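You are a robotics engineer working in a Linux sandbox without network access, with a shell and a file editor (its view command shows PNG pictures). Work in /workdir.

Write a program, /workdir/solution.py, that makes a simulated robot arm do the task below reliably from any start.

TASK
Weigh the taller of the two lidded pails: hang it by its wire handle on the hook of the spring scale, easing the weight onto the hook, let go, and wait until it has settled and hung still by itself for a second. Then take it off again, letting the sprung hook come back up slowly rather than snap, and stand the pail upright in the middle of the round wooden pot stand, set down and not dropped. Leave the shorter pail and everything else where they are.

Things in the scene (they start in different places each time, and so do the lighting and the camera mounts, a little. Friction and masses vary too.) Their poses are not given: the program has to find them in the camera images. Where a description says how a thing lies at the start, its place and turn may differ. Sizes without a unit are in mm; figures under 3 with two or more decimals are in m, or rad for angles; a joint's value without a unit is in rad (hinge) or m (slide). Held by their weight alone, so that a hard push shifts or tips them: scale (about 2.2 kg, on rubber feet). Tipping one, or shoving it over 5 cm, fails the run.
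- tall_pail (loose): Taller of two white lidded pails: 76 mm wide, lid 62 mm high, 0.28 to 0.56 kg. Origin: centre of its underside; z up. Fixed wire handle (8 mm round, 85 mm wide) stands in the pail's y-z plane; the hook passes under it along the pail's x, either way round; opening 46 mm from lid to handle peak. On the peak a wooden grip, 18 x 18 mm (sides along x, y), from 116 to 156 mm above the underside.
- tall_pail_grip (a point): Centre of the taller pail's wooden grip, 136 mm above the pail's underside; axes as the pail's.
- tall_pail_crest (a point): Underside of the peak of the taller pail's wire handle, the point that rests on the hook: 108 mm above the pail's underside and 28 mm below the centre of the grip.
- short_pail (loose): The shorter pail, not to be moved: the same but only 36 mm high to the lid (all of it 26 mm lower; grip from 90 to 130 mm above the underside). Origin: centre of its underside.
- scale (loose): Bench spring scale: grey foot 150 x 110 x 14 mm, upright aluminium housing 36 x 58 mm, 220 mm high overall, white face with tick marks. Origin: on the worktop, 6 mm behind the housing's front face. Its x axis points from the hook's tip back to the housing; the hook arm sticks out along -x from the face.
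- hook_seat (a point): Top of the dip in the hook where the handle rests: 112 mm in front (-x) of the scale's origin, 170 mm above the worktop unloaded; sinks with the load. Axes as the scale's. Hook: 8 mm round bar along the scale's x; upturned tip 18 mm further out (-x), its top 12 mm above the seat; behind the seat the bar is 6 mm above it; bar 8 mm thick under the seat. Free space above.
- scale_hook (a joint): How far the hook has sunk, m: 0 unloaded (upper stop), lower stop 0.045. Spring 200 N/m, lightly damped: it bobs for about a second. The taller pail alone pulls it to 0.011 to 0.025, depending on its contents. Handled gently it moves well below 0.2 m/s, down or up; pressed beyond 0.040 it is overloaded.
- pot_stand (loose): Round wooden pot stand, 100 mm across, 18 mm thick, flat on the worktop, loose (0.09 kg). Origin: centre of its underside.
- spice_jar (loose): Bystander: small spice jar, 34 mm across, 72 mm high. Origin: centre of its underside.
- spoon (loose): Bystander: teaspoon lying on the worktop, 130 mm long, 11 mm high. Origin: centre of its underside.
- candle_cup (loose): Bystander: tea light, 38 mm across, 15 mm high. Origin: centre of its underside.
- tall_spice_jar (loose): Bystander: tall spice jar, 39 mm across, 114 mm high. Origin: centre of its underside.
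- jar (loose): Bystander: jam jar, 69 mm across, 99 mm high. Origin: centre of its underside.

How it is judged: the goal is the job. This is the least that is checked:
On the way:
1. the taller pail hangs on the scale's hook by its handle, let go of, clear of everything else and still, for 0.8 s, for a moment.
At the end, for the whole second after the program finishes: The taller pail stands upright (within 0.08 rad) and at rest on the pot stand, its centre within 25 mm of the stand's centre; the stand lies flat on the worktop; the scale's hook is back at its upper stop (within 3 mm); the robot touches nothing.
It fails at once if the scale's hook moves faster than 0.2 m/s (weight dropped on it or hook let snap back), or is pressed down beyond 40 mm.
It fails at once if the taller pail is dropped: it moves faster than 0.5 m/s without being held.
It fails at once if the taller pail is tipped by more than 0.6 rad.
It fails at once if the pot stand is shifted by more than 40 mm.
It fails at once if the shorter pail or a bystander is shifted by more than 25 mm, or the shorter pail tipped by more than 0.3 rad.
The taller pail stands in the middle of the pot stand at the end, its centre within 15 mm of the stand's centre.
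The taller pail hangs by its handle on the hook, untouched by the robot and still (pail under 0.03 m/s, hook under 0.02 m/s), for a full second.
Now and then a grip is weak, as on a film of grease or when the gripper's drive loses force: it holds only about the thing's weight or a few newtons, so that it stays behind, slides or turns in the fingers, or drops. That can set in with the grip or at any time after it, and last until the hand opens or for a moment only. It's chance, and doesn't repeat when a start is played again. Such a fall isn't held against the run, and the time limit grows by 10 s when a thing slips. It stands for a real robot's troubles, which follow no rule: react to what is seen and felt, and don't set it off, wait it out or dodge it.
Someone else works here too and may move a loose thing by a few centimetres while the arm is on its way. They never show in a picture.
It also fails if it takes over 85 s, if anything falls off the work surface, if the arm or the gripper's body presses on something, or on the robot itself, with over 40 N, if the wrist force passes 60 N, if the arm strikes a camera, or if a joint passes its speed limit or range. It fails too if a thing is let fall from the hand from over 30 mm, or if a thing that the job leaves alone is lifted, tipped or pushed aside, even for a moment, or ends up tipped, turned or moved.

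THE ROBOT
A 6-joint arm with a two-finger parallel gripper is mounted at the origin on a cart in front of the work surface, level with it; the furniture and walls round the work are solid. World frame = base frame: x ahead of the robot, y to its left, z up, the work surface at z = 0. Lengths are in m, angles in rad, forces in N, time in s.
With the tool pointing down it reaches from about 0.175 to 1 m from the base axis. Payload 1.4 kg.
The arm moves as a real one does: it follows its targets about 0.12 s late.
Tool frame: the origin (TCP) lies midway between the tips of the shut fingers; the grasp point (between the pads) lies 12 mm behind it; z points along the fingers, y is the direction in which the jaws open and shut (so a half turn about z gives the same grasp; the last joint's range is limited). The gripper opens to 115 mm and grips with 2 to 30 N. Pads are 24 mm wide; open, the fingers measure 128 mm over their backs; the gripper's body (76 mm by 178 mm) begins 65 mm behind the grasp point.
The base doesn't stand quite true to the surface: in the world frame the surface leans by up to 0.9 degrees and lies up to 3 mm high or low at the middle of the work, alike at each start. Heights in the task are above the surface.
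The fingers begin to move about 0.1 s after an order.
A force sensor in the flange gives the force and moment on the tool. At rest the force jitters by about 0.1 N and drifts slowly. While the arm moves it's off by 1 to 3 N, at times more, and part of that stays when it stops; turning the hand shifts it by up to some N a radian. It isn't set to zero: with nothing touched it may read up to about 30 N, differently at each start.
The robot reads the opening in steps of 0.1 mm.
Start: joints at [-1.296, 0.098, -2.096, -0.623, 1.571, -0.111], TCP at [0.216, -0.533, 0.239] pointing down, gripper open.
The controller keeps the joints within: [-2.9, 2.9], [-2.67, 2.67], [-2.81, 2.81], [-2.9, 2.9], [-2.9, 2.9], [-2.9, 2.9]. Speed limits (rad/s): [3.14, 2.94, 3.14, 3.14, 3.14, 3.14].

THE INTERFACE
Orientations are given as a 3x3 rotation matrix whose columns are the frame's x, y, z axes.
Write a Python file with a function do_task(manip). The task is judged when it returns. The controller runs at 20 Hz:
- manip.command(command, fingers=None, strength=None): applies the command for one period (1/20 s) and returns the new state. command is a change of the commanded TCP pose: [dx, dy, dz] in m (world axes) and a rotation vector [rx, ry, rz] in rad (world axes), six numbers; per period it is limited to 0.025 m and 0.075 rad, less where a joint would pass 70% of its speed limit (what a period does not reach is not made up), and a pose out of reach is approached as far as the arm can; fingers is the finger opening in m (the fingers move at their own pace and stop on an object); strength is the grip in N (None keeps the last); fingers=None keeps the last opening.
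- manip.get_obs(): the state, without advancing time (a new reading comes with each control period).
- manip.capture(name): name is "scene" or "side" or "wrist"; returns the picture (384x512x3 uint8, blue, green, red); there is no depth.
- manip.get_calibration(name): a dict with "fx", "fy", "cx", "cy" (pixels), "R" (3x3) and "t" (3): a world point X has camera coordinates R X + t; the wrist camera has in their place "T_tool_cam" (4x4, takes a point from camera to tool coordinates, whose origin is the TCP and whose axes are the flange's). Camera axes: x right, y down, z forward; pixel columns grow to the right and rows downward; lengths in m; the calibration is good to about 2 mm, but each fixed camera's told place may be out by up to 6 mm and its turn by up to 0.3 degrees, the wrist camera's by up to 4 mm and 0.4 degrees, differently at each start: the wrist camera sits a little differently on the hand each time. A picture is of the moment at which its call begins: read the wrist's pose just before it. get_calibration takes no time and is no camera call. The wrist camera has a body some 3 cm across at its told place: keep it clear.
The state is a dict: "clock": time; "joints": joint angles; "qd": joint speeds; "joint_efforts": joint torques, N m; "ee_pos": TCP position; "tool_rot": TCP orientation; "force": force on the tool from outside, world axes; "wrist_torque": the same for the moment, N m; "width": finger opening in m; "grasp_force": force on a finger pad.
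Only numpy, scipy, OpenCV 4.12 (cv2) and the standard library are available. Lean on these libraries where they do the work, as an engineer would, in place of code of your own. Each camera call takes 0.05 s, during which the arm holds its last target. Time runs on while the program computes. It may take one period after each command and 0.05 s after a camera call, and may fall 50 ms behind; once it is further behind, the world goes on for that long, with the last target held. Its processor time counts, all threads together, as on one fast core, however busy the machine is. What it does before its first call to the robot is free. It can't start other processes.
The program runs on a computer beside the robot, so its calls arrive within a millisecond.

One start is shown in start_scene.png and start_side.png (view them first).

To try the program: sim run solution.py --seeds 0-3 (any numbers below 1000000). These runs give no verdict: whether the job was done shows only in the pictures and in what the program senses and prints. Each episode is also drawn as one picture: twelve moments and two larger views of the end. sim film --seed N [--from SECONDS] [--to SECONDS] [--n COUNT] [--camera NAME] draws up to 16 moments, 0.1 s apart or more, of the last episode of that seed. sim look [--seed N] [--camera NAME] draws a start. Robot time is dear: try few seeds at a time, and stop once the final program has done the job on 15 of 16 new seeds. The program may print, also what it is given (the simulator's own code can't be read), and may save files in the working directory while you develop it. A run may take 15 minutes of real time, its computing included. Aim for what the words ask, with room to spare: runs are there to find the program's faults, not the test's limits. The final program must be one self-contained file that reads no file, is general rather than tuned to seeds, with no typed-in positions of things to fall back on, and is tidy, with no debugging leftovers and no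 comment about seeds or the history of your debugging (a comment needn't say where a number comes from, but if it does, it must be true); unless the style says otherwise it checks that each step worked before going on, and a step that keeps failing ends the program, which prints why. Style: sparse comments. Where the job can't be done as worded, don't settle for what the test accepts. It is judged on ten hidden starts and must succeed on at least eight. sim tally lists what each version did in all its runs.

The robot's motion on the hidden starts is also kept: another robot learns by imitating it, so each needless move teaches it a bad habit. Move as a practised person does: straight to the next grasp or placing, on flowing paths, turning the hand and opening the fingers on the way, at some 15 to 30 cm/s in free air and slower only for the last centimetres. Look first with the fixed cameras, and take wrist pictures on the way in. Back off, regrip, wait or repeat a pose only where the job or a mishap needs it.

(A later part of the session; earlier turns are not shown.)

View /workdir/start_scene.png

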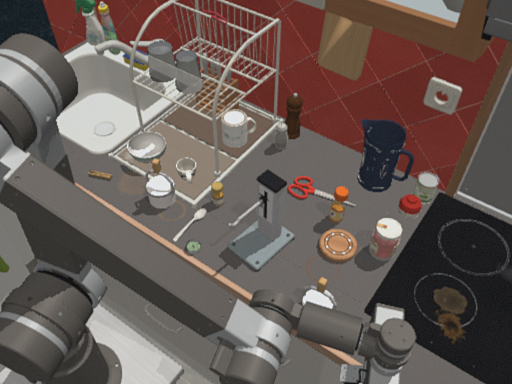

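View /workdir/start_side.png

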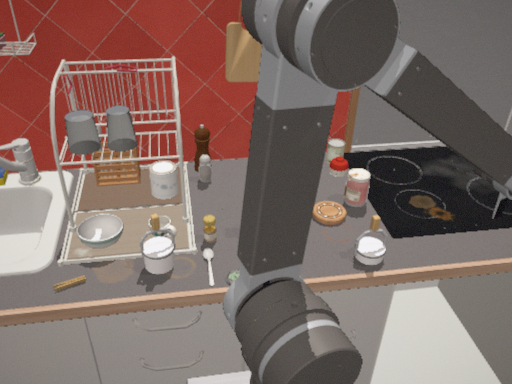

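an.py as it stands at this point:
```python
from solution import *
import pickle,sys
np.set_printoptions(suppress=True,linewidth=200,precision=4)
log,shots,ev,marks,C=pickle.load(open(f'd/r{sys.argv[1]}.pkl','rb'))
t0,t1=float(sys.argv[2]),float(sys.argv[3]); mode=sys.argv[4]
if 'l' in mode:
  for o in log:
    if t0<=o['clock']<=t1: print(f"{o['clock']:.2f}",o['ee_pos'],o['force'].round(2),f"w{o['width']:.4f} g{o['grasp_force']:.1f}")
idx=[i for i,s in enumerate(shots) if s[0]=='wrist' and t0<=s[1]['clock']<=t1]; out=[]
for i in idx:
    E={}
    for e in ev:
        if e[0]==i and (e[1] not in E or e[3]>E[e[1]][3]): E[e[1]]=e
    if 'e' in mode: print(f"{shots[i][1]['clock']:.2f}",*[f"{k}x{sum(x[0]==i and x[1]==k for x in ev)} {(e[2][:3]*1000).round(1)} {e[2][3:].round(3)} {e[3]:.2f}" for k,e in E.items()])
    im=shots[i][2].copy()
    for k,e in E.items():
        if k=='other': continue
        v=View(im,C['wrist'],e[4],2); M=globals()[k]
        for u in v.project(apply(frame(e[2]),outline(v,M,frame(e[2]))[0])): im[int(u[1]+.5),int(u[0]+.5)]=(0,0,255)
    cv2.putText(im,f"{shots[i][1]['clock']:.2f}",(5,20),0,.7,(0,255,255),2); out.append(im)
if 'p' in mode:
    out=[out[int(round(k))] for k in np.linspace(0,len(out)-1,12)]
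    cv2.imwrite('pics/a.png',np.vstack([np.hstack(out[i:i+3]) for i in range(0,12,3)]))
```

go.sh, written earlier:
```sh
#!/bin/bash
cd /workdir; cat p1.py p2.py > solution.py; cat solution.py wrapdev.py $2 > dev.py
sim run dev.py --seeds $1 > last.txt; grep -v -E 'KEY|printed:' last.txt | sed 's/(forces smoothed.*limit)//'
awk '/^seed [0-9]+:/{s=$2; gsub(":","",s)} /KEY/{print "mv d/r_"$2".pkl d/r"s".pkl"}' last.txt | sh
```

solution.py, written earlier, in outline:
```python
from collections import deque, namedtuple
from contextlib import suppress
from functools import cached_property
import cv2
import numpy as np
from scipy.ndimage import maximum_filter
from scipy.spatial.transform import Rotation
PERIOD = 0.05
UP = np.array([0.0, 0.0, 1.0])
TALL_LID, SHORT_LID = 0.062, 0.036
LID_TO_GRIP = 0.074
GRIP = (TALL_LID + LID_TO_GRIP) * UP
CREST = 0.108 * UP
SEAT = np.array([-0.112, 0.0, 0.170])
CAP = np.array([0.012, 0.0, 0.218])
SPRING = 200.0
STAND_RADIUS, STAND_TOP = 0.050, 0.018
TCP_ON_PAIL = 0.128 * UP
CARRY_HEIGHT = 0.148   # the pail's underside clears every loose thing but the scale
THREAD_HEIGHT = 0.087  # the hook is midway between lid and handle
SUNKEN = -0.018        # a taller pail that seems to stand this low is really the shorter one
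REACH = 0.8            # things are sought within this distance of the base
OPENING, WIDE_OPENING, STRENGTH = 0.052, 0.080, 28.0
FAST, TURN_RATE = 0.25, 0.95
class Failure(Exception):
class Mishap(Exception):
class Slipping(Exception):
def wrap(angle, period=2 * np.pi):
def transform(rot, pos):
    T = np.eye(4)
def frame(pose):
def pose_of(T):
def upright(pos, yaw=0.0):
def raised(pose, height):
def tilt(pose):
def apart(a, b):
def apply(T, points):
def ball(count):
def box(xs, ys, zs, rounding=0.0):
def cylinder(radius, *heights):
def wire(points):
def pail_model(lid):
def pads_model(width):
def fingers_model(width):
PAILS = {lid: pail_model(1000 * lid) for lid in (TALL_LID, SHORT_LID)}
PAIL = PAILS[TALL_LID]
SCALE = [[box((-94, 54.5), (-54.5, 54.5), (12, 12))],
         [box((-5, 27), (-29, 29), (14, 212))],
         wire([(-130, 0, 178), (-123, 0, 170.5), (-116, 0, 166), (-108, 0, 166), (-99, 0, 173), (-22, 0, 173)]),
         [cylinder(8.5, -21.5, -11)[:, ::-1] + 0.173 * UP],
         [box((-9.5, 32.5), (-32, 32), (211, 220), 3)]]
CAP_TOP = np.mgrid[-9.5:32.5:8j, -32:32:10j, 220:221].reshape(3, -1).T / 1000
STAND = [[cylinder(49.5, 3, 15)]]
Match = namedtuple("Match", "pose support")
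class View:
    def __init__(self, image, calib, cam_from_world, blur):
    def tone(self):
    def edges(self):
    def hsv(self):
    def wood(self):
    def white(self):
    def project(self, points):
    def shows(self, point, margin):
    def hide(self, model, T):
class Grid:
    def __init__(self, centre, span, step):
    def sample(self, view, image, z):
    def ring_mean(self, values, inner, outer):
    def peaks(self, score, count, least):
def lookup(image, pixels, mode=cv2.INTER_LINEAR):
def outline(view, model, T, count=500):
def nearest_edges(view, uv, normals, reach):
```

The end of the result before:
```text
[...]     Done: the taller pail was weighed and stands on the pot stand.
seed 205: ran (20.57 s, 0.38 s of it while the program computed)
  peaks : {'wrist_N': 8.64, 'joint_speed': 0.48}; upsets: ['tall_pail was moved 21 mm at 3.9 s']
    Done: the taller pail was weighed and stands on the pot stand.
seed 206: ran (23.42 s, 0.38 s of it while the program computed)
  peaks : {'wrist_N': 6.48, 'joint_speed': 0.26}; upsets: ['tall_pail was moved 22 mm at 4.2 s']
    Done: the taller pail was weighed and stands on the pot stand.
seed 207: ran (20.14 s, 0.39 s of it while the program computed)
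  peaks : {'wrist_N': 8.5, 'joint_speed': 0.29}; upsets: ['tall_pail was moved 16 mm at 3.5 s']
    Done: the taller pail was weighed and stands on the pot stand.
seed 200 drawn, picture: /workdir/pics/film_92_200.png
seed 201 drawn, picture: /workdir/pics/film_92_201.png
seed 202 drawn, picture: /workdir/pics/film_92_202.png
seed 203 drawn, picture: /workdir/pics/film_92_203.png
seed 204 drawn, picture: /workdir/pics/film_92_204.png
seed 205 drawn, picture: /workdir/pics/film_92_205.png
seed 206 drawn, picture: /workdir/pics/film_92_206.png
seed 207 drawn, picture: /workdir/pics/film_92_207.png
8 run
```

```bash
cd /workdir; sed -i '/import suppress/d' p1.py; cat p1.py p2.py > solution.py; grep -c suppress solution.py; sim run solution.py --seeds 208-215 | sed 's/(forces smoothed.*limit)//' | grep -v -E 'printed:|drawn'; sim tally; python3 - <<'E'
import cv2,glob,numpy as np
T=[]
for s in range(200,216):
    im=cv2.imread(sorted(glob.glob(f'/workdir/pics/film_*_{s}.png'))[-1])
    z=lambda a:cv2.resize(a,(250,200),interpolation=cv2.INTER_CUBIC)
    T.append(np.hstack([z(im[70:205,65:245]),z(im[520:655,965:1145]),z(im[775:1000,150:430]),cv2.resize(im[840:1040,690:1100],(330,200))]))
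cv2.imwrite('/workdir/pics/a.png',np.vstack([np.hstack(T[i:i+2]) for i in range(0,16,2)]))
E
sim film --seed 206 --from 9.5 --to 18 --n 16 --camera wrist
```

View /workdir/pics/a.png

```text
0
seed 208: ran (20.6 s, 0.45 s of it while the program computed)
  peaks : {'wrist_N': 4.67, 'joint_speed': 0.41}
    Done: the taller pail was weighed and stands on the pot stand.
seed 209: ran (19.42 s, 0.42 s of it while the program computed)
  peaks : {'wrist_N': 8.4, 'joint_speed': 0.55}
    Done: the taller pail was weighed and stands on the pot stand.
seed 210: ran (20.25 s, 0.35 s of it while the program computed)
  peaks : {'wrist_N': 8.39, 'joint_speed': 0.33}; upsets: ['tall_pail was moved 23 mm at 2.5 s']
    Done: the taller pail was weighed and stands on the pot stand.
seed 211: ran (21.21 s, 0.36 s of it while the program computed)
  peaks : {'wrist_N': 6.75, 'joint_speed': 0.26}; upsets: ['tall_pail was moved 22 mm at 4.1 s']
    Done: the taller pail was weighed and stands on the pot stand.
seed 212: ran (19.15 s, 0.35 s of it while the program computed)
  peaks : {'wrist_N': 10.23, 'joint_speed': 0.27}
    Done: the taller pail was weighed and stands on the pot stand.
seed 213: ran (22.07 s, 0.42 s of it while the program computed)
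  peaks : {'wrist_N': 5.96, 'joint_speed': 0.24}
    Done: the taller pail was weighed and stands on the pot stand.
seed 214: ran (20.52 s, 0.42 s of it while the program computed)
  peaks : {'wrist_N': 4.1, 'joint_speed': 0.25}; upsets: ['tall_pail was moved 24 mm at 4.0 s']
    Done: the taller pail was weighed and stands on the pot stand.
seed 215: ran (18.43 s, 0.33 s of it while the program computed)
  peaks : {'wrist_N': 10.93, 'joint_speed': 0.45}; upsets: ['tall_pail was moved 25 mm at 2.1 s']
    Done: the taller pail was weighed and stands on the pot stand.
8 run
version 1, cap.py: 2 runs, on seeds 0-1; peak wrist force 0 N, highest fall 0 mm, largest shift of a thing to be left alone 1 mm
version 2, cap.py: 38 runs, on seeds 2-39; peak wrist force 0 N, highest fall 0 mm, largest shift of a thing to be left alone 2 mm
version 3, ex.py: 1 runs, on seeds 0; peak wrist force 1 N, highest fall 0 mm, largest shift of a thing to be left alone 0 mm
version 4, dev.py: 2 runs, on seeds 0-1; peak wrist force 13 N, highest fall 0 mm, largest shift of a thing to be left alone 1 mm
version 5, dev.py: 6 runs, on seeds 2-7; peak wrist force 10 N, highest fall 0 mm, largest shift of a thing to be left alone 1 mm
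version 6, dev.py: 8 runs, on seeds 20-27; peak wrist force 14 N, highest fall 0 mm, largest shift of a thing to be left alone 1 mm
version 7, dev.py: 8 runs, on seeds 0-4,6-8; peak wrist force 0 N, highest fall 0 mm, largest shift of a thing to be left alone 2 mm
version 8, dev.py: 8 runs, on seeds 0-4,6-8; peak wrist force 16 N, highest fall 690 mm, largest shift of a thing to be left alone 85 mm
version 9, dev.py: 8 runs, on seeds 100-107; peak wrist force 14 N, highest fall 0 mm, largest shift of a thing to be left alone 1 mm
version 10, dev.py: 3 runs, on seeds 8,30,33; peak wrist force 15 N, highest fall 0 mm, largest shift of a thing to be left alone 1 mm
version 11, solution.py: 8 runs, on seeds 200-207; peak wrist force 9 N, highest fall 0 mm, largest shift of a thing to be left alone 1 mm
version 12, solution.py as it stands: 8 runs, on seeds 208-215; peak wrist force 11 N, highest fall 0 mm, largest shift of a thing to be left alone 1 mm
picture: /workdir/pics/part_0_206.png
```

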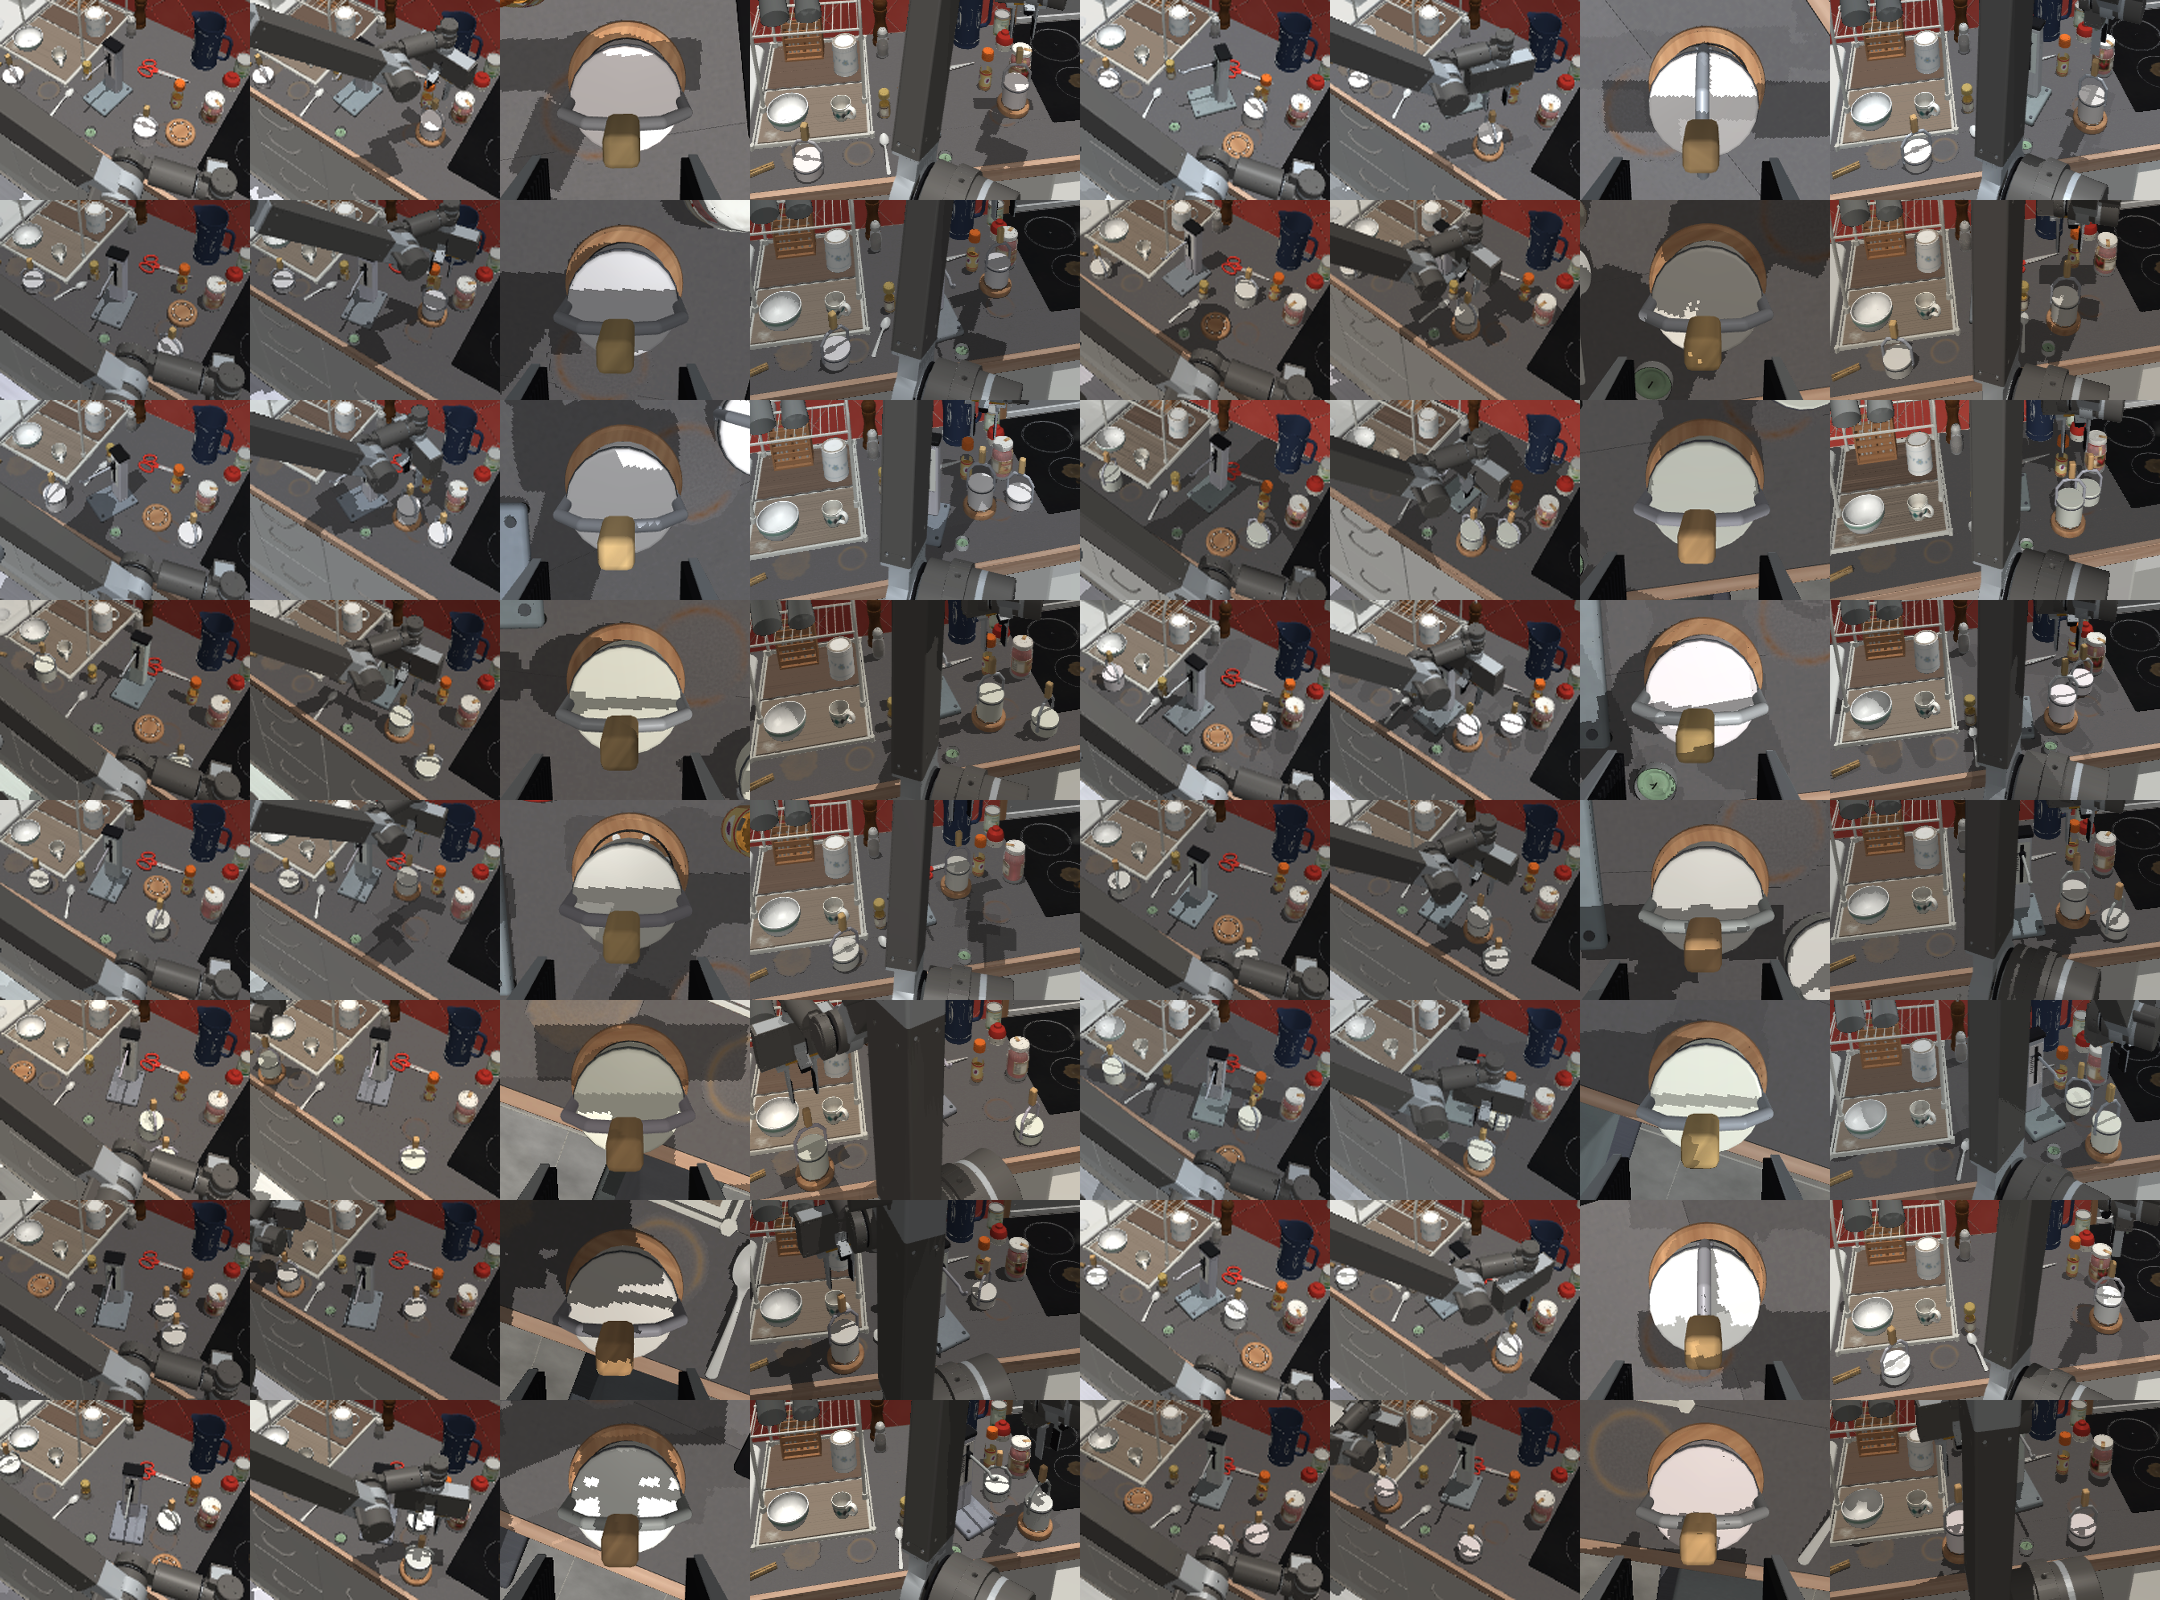

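```bash
cd /workdir; ./go.sh 208; python3 an.py 208 14.5 19 ep | cut -c1-150
```

View /workdir/pics/a.png

View /workdir/pics/part_0_206.png

```text
seed 208: ran (20.67 s, 0.52 s of it while the program computed)
  peaks : {'wrist_N': 6.52, 'joint_speed': 0.41}
    Done: the taller pail was weighed and stands on the pot stand.
    reach@0.0 close@5.2 hang@5.8 ease_onto_hook@9.3 loosen@10.8 open@11.2 wait_until_still@11.5 close@13.1 put_on_stand@13.6 set_down@16.8 open@18.3
    pail-stand [ 0.001  -0.0003  0.0182  0.157  -0.0238 -0.0092]
seed 208 drawn, picture: /workdir/pics/film_101_208.png
1 run
14.67 PAILx1 [509.3 -38.3  76.9] [ 0.166 -0.024 -0.005] 0.77
14.92 PAILx1 [488.7 -41.9  82.3] [ 0.163 -0.024 -0.007] 0.79
15.17 PAILx1 [457.9 -50.7  82.3] [ 0.166 -0.024 -0.006] 0.78
15.42 PAILx1 [433.1 -71.5  93.9] [ 0.166 -0.014 -0.007] 0.77
15.67 PAILx1 [440.3 -96.6 133.2] [ 0.163 -0.022 -0.01 ] 0.76
15.92 PAILx1 [ 484.3 -118.9  145.9] [ 0.162 -0.022 -0.012] 0.83
16.17 PAILx1 [ 542.  -139.8  143. ] [ 0.155 -0.018 -0.008] 0.84
16.42 PAILx1 [ 601.5 -160.7  143.5] [ 0.154 -0.019 -0.006] 0.84 STANDx1 [ 668.1 -182.1   -5.1] [-0.011 -0.     0.   ] 0.97
16.67 PAILx1 [ 657.4 -180.5  141.1] [ 0.152 -0.023 -0.007] 0.86 STANDx1 [ 667.3 -182.6   -5.1] [ 0.007  0.    -0.   ] 0.98
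16.87 PAILx1 [ 673.3 -185.3  117.2] [ 0.153 -0.029 -0.007] 0.85 STANDx1 [ 666.7 -182.9   -5.1] [-0.006  0.     0.   ] 0.92
17.12 PAILx1 [ 668.6 -183.2   78. ] [ 0.154 -0.027 -0.005] 0.83 STANDx1 [ 666.4 -182.7   -5.1] [-0.005  0.     0.   ] 0.93
18.57 PAILx1 [ 667.4 -183.    13.1] [ 0.157 -0.024 -0.009] 0.83
```

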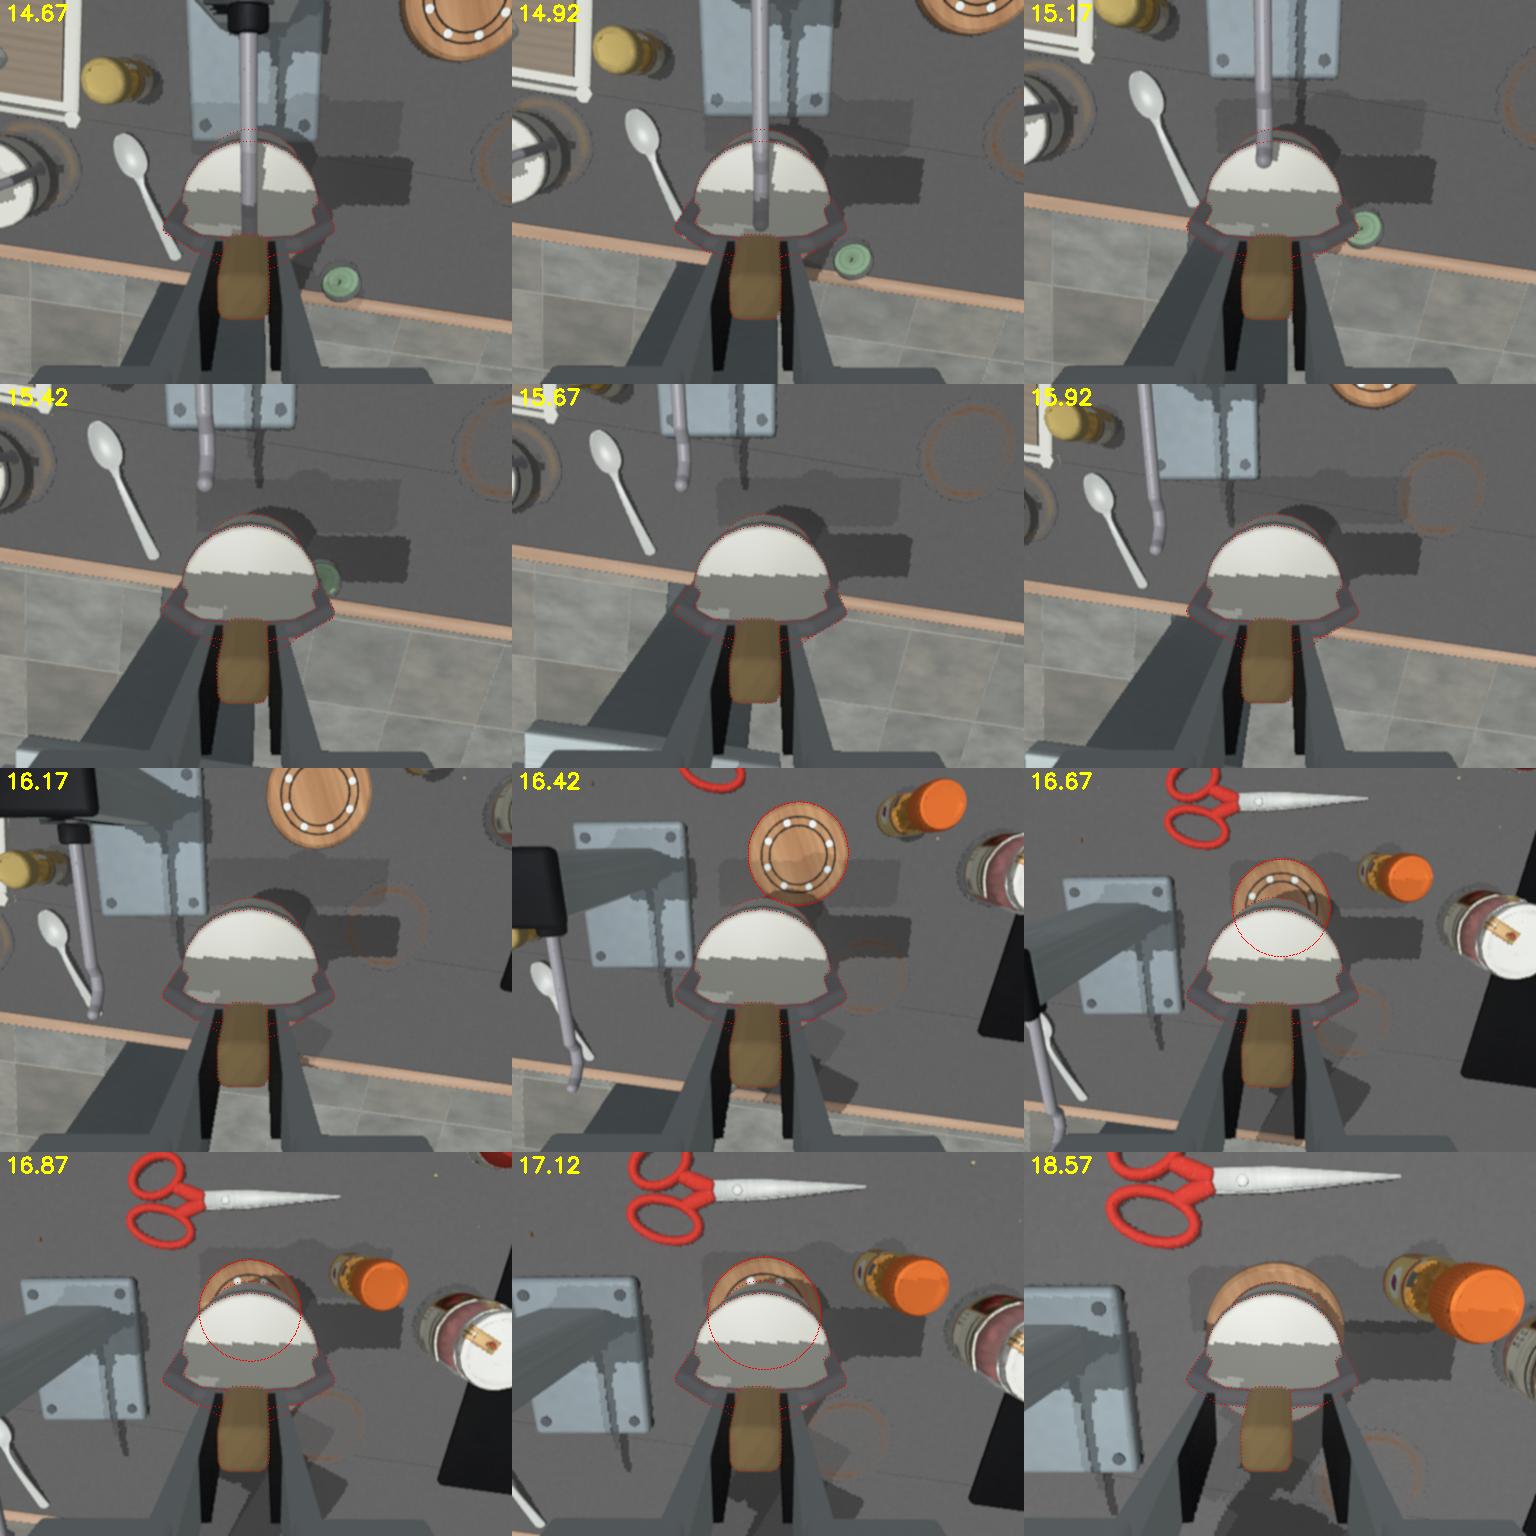

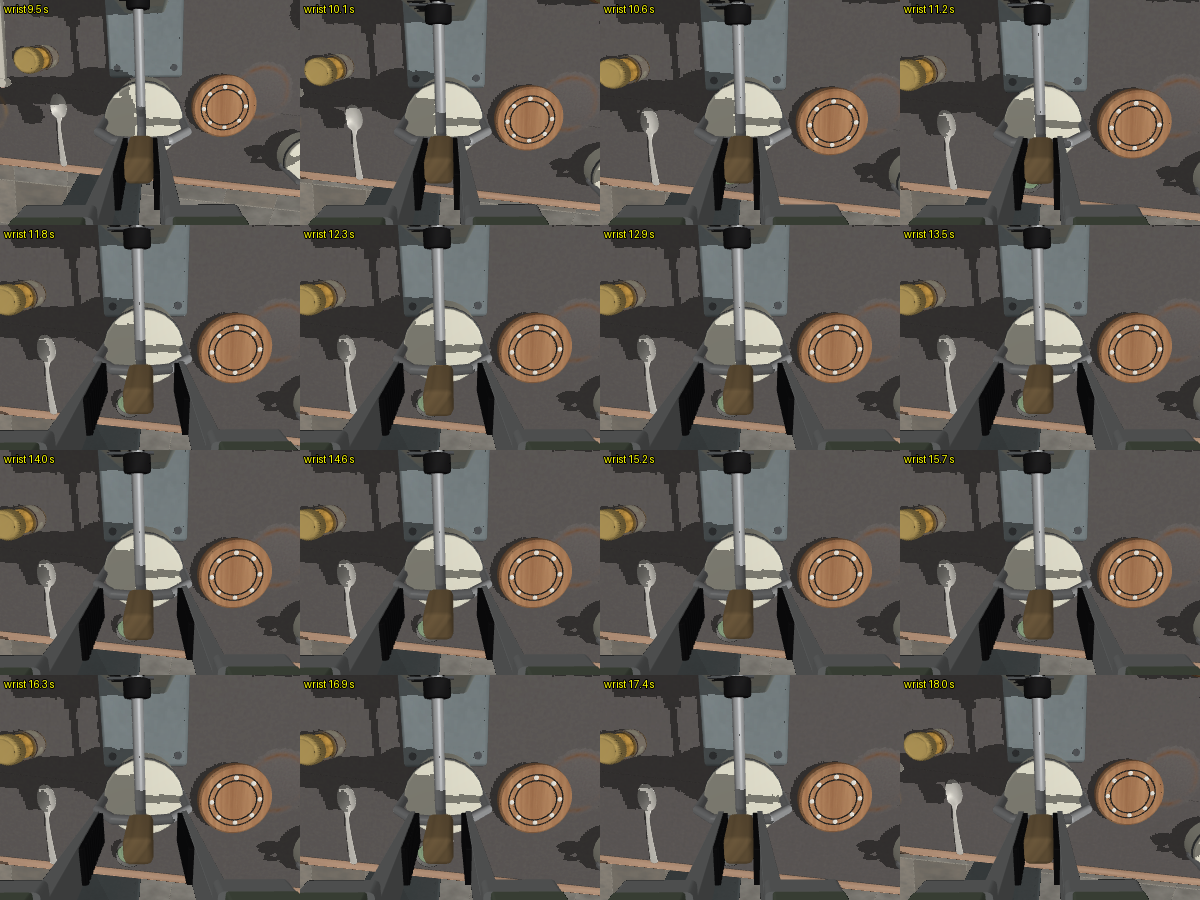

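```bash
cd /workdir; cat > t3.py <<'E'
from solution import *
import pickle
np.set_printoptions(suppress=True,linewidth=220,precision=1)
for sd in (208,8,30,33,*range(100,108),*range(20,28)):
    log,shots,ev,Mk,C=pickle.load(open(f'd/r{sd}.pkl','rb')); ih=[]; locks=[]; st=None
    for i,s in enumerate(shots):
        if s[0]!='wrist' or s[1]['clock']<Mk['put_on_stand'][-1]: continue
        E={}
        for e in ev:
            if e[0]==i and (e[1] not in E or e[3]>E[e[1]][3]): E[e[1]]=e
        T=transform(s[1]['tool_rot'],s[1]['ee_pos'])
        v=View(s[2],C['wrist'],E['PAIL'][4],2.4); v.hide(fingers_model(s[1]['width']),T); v.hide(PAIL,frame(E['PAIL'][2]))
        ih.append(apply(np.linalg.inv(T),E['PAIL'][2][:3])[0]*1e3)
        if 'STAND' in E:
            st=upright(E['STAND'][2][:3]); row=[]
            for d in (-.011,-.008,-.005):
                m=fit(v,STAND,upright(st[:3]+d*T[:3,0]),ON_SURFACE); row.append(f'{apart(m.pose,st)*1e3:.0f}/{m.support:.2f}' if apart(m.pose,st)>.003 else '.')
            locks.append(','.join(row))
    m=search(v,STAND,st,ON_SURFACE,.003,(0,))
    print(sd,'true off',(E['PAIL'][2]-m.pose)[:2]*1e3,f'{m.support:.2f}','inhand x',np.array(ih[-6:]),*locks[-4:])
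E
python3 t3.py; python3 - <<'E'
import cv2,glob,numpy as np
f=sorted(glob.glob('/workdir/pics/film_*_208.png'),key=lambda x:int(x.split('_')[1])); print(f)
cv2.imwrite('/workdir/pics/b.png',np.hstack([cv2.resize(cv2.imread(x)[780:1000,180:400],None,fx=3,fy=3,interpolation=cv2.INTER_CUBIC) for x in f]))
E
```

View /workdir/pics/b.png

```text
208 true off [ 1.6 -0.5] 0.94 inhand x [2.3 2.3 2.4 2.8 2.9 2.1] 13/0.31,.,. 15/0.53,13/0.44,. 14/0.54,14/0.51,. 14/0.49,9/0.14,.
8 true off [ 1.7 -1.7] 0.85 inhand x [2.7 2.8 2.7 3.1 3.2 2.1] 15/0.43,6/0.34,. 16/0.50,14/0.42,. 14/0.51,14/0.50,. 14/0.48,8/0.17,.
30 true off [ 1.5 -1.5] 0.75 inhand x [2.5 2.8 2.3 2.9 3.2 2.1] 12/0.21,10/0.25,. 14/0.30,.,. 16/0.54,14/0.49,. 14/0.00,5/0.20,.
33 true off [ 1.4 -0.1] 0.94 inhand x [3.  2.9 2.5 3.2 2.3 1.8] 13/0.31,12/0.34,. 14/0.49,14/0.49,. 14/0.52,14/0.52,. 14/0.48,14/0.46,.
100 true off [ 1.5 -0.8] 0.93 inhand x [3.3 3.  3.3 3.  3.5 3. ] 13/0.33,.,. 16/0.63,14/0.42,. 14/0.49,14/0.52,. 17/0.46,19/0.46,.
101 true off [1.6 0.1] 0.88 inhand x [1.9 1.8 1.6 2.3 2.1 1.9] 14/0.40,12/0.34,. 14/0.46,13/0.46,. 14/0.41,13/0.41,. 14/0.42,13/0.43,.
102 true off [1.5 0.3] 0.89 inhand x [1.4 1.6 1.6 2.2 1.6 0.8] 14/0.34,.,. 15/0.46,13/0.42,. 15/0.60,14/0.55,. 15/0.61,14/0.49,.
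103 true off [ 2.  -1.5] 0.84 inhand x [2.3 1.9 2.3 2.6 2.4 2.2] 15/0.41,12/0.37,. 14/0.49,7/0.29,. 14/0.45,4/0.49,. 14/0.49,9/0.32,4/0.53
104 true off [2.  0.6] 0.89 inhand x [2.6 2.5 3.1 3.4 3.2 2.5] 13/0.50,13/0.51,. 15/0.75,14/0.48,. 15/0.54,14/0.47,. 14/0.45,13/0.48,.
105 true off [ 1.4 -0.8] 0.96 inhand x [3.2 3.5 4.1 3.4 4.3 2. ] 13/0.38,13/0.37,. 14/0.52,13/0.48,. 13/0.51,13/0.50,. 14/0.00,3/0.65,3/0.63
106 true off [ 1.1 -0.3] 0.86 inhand x [2.4 3.1 2.2 3.1 2.6 1.5] 13/0.38,4/0.44,. 13/0.41,.,. 15/0.51,4/0.88,4/0.87 15/0.56,4/0.57,.
107 true off [ 1.9 -0.9] 0.89 inhand x [1.6 2.3 0.9 1.8 1.6 1.8] 14/0.27,.,. 14/0.38,13/0.44,. 14/0.52,14/0.52,. 13/0.55,4/0.48,.
20 true off [ 2.  -0.1] 0.87 inhand x [1.5 1.8 1.9 2.7 2.4 1.4] 13/0.43,13/0.39,. 13/0.47,11/0.36,. 13/0.69,11/0.43,. 14/0.55,4/0.55,4/0.54
21 true off [2.  1.1] 0.79 inhand x [-1.  -1.  -0.7 -1.  -0.3 -0.6] 14/0.23,.,. 14/0.36,13/0.34,. 13/0.38,4/0.40,. 15/0.55,3/0.48,.
22 true off [ 1.5 -0.8] 0.89 inhand x [2.6 2.7 2.8 3.4 2.8 2.5] 13/0.39,13/0.40,. 14/0.43,14/0.46,. 16/0.60,14/0.49,. 14/0.48,14/0.53,.
23 true off [0.2 1.3] 0.88 inhand x [2.2 2.  2.2 2.7 2.5 2.2] 13/0.35,12/0.37,. 14/0.68,13/0.51,. 14/0.56,12/0.56,. 13/0.43,12/0.46,.
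24 true off [ 0.9 -0.9] 0.96 inhand x [4.  3.9 2.8 3.5 3.9 3.3] 13/0.30,.,. 13/0.36,13/0.38,. 14/0.00,14/0.41,. 16/0.00,14/0.40,.
25 true off [1.4 0.1] 0.87 inhand x [1.8 1.9 2.  2.3 2.2 1. ] 15/0.37,4/0.44,. 15/0.41,13/0.35,. 15/0.54,4/0.59,. 15/0.49,4/0.69,4/0.69
26 true off [ 2. -2.] 0.93 inhand x [0.7 0.7 0.8 0.8 0.8 0.8] 13/0.22,.,. 14/0.28,.,. 15/0.55,14/0.57,. 15/0.57,14/0.42,.
27 true off [ 1.1 -1. ] 0.88 inhand x [2.  2.2 2.1 2.9 3.8 1.8] 13/0.39,5/0.32,. 15/0.42,13/0.41,. 14/0.46,13/0.44,. 14/0.47,13/0.55,.
['/workdir/pics/film_100_208.png', '/workdir/pics/film_101_208.png']
```

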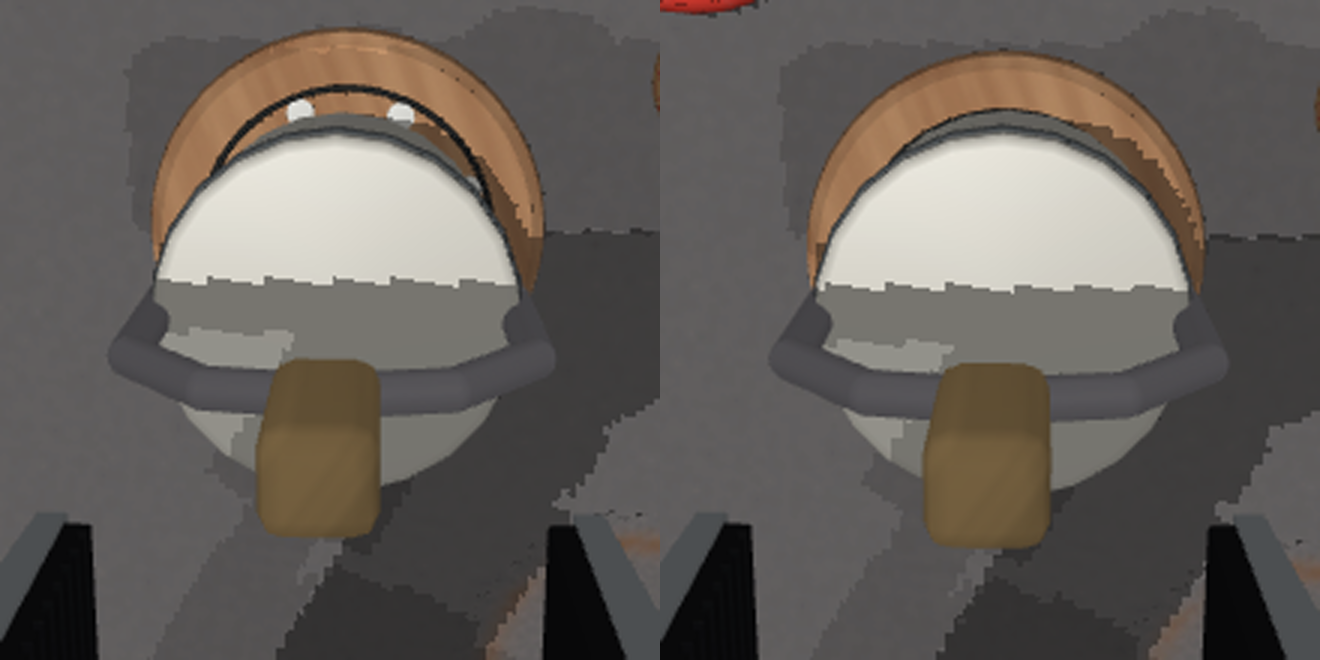

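```bash
cd /workdir; mkdir -p dev_files; mv a.py an.py cap.py dev.py ex.py go.sh inj.py last.txt p1.py p2.py pad.py shape.py st.py t1.py t2.py t3.py tile.py vis.py wrapdev.py d dev_files/; rm -rf __pycache__; ls; grep -nE 'pickle|imwrite|[^._]open\(|seed' solution.py; sim tally | tail -3
```

```text
dev_files
pics
solution.py
start_scene.png
start_side.png
496:    def open(self):
version 11, solution.py: 8 runs, on seeds 200-207; peak wrist force 9 N, highest fall 0 mm, largest shift of a thing to be left alone 1 mm
version 12, solution.py as it stands: 8 runs, on seeds 208-215; peak wrist force 11 N, highest fall 0 mm, largest shift of a thing to be left alone 1 mm
version 13, dev.py: 1 runs, on seeds 208; peak wrist force 6 N, highest fall 0 mm, largest shift of a thing to be left alone 1 mm
```

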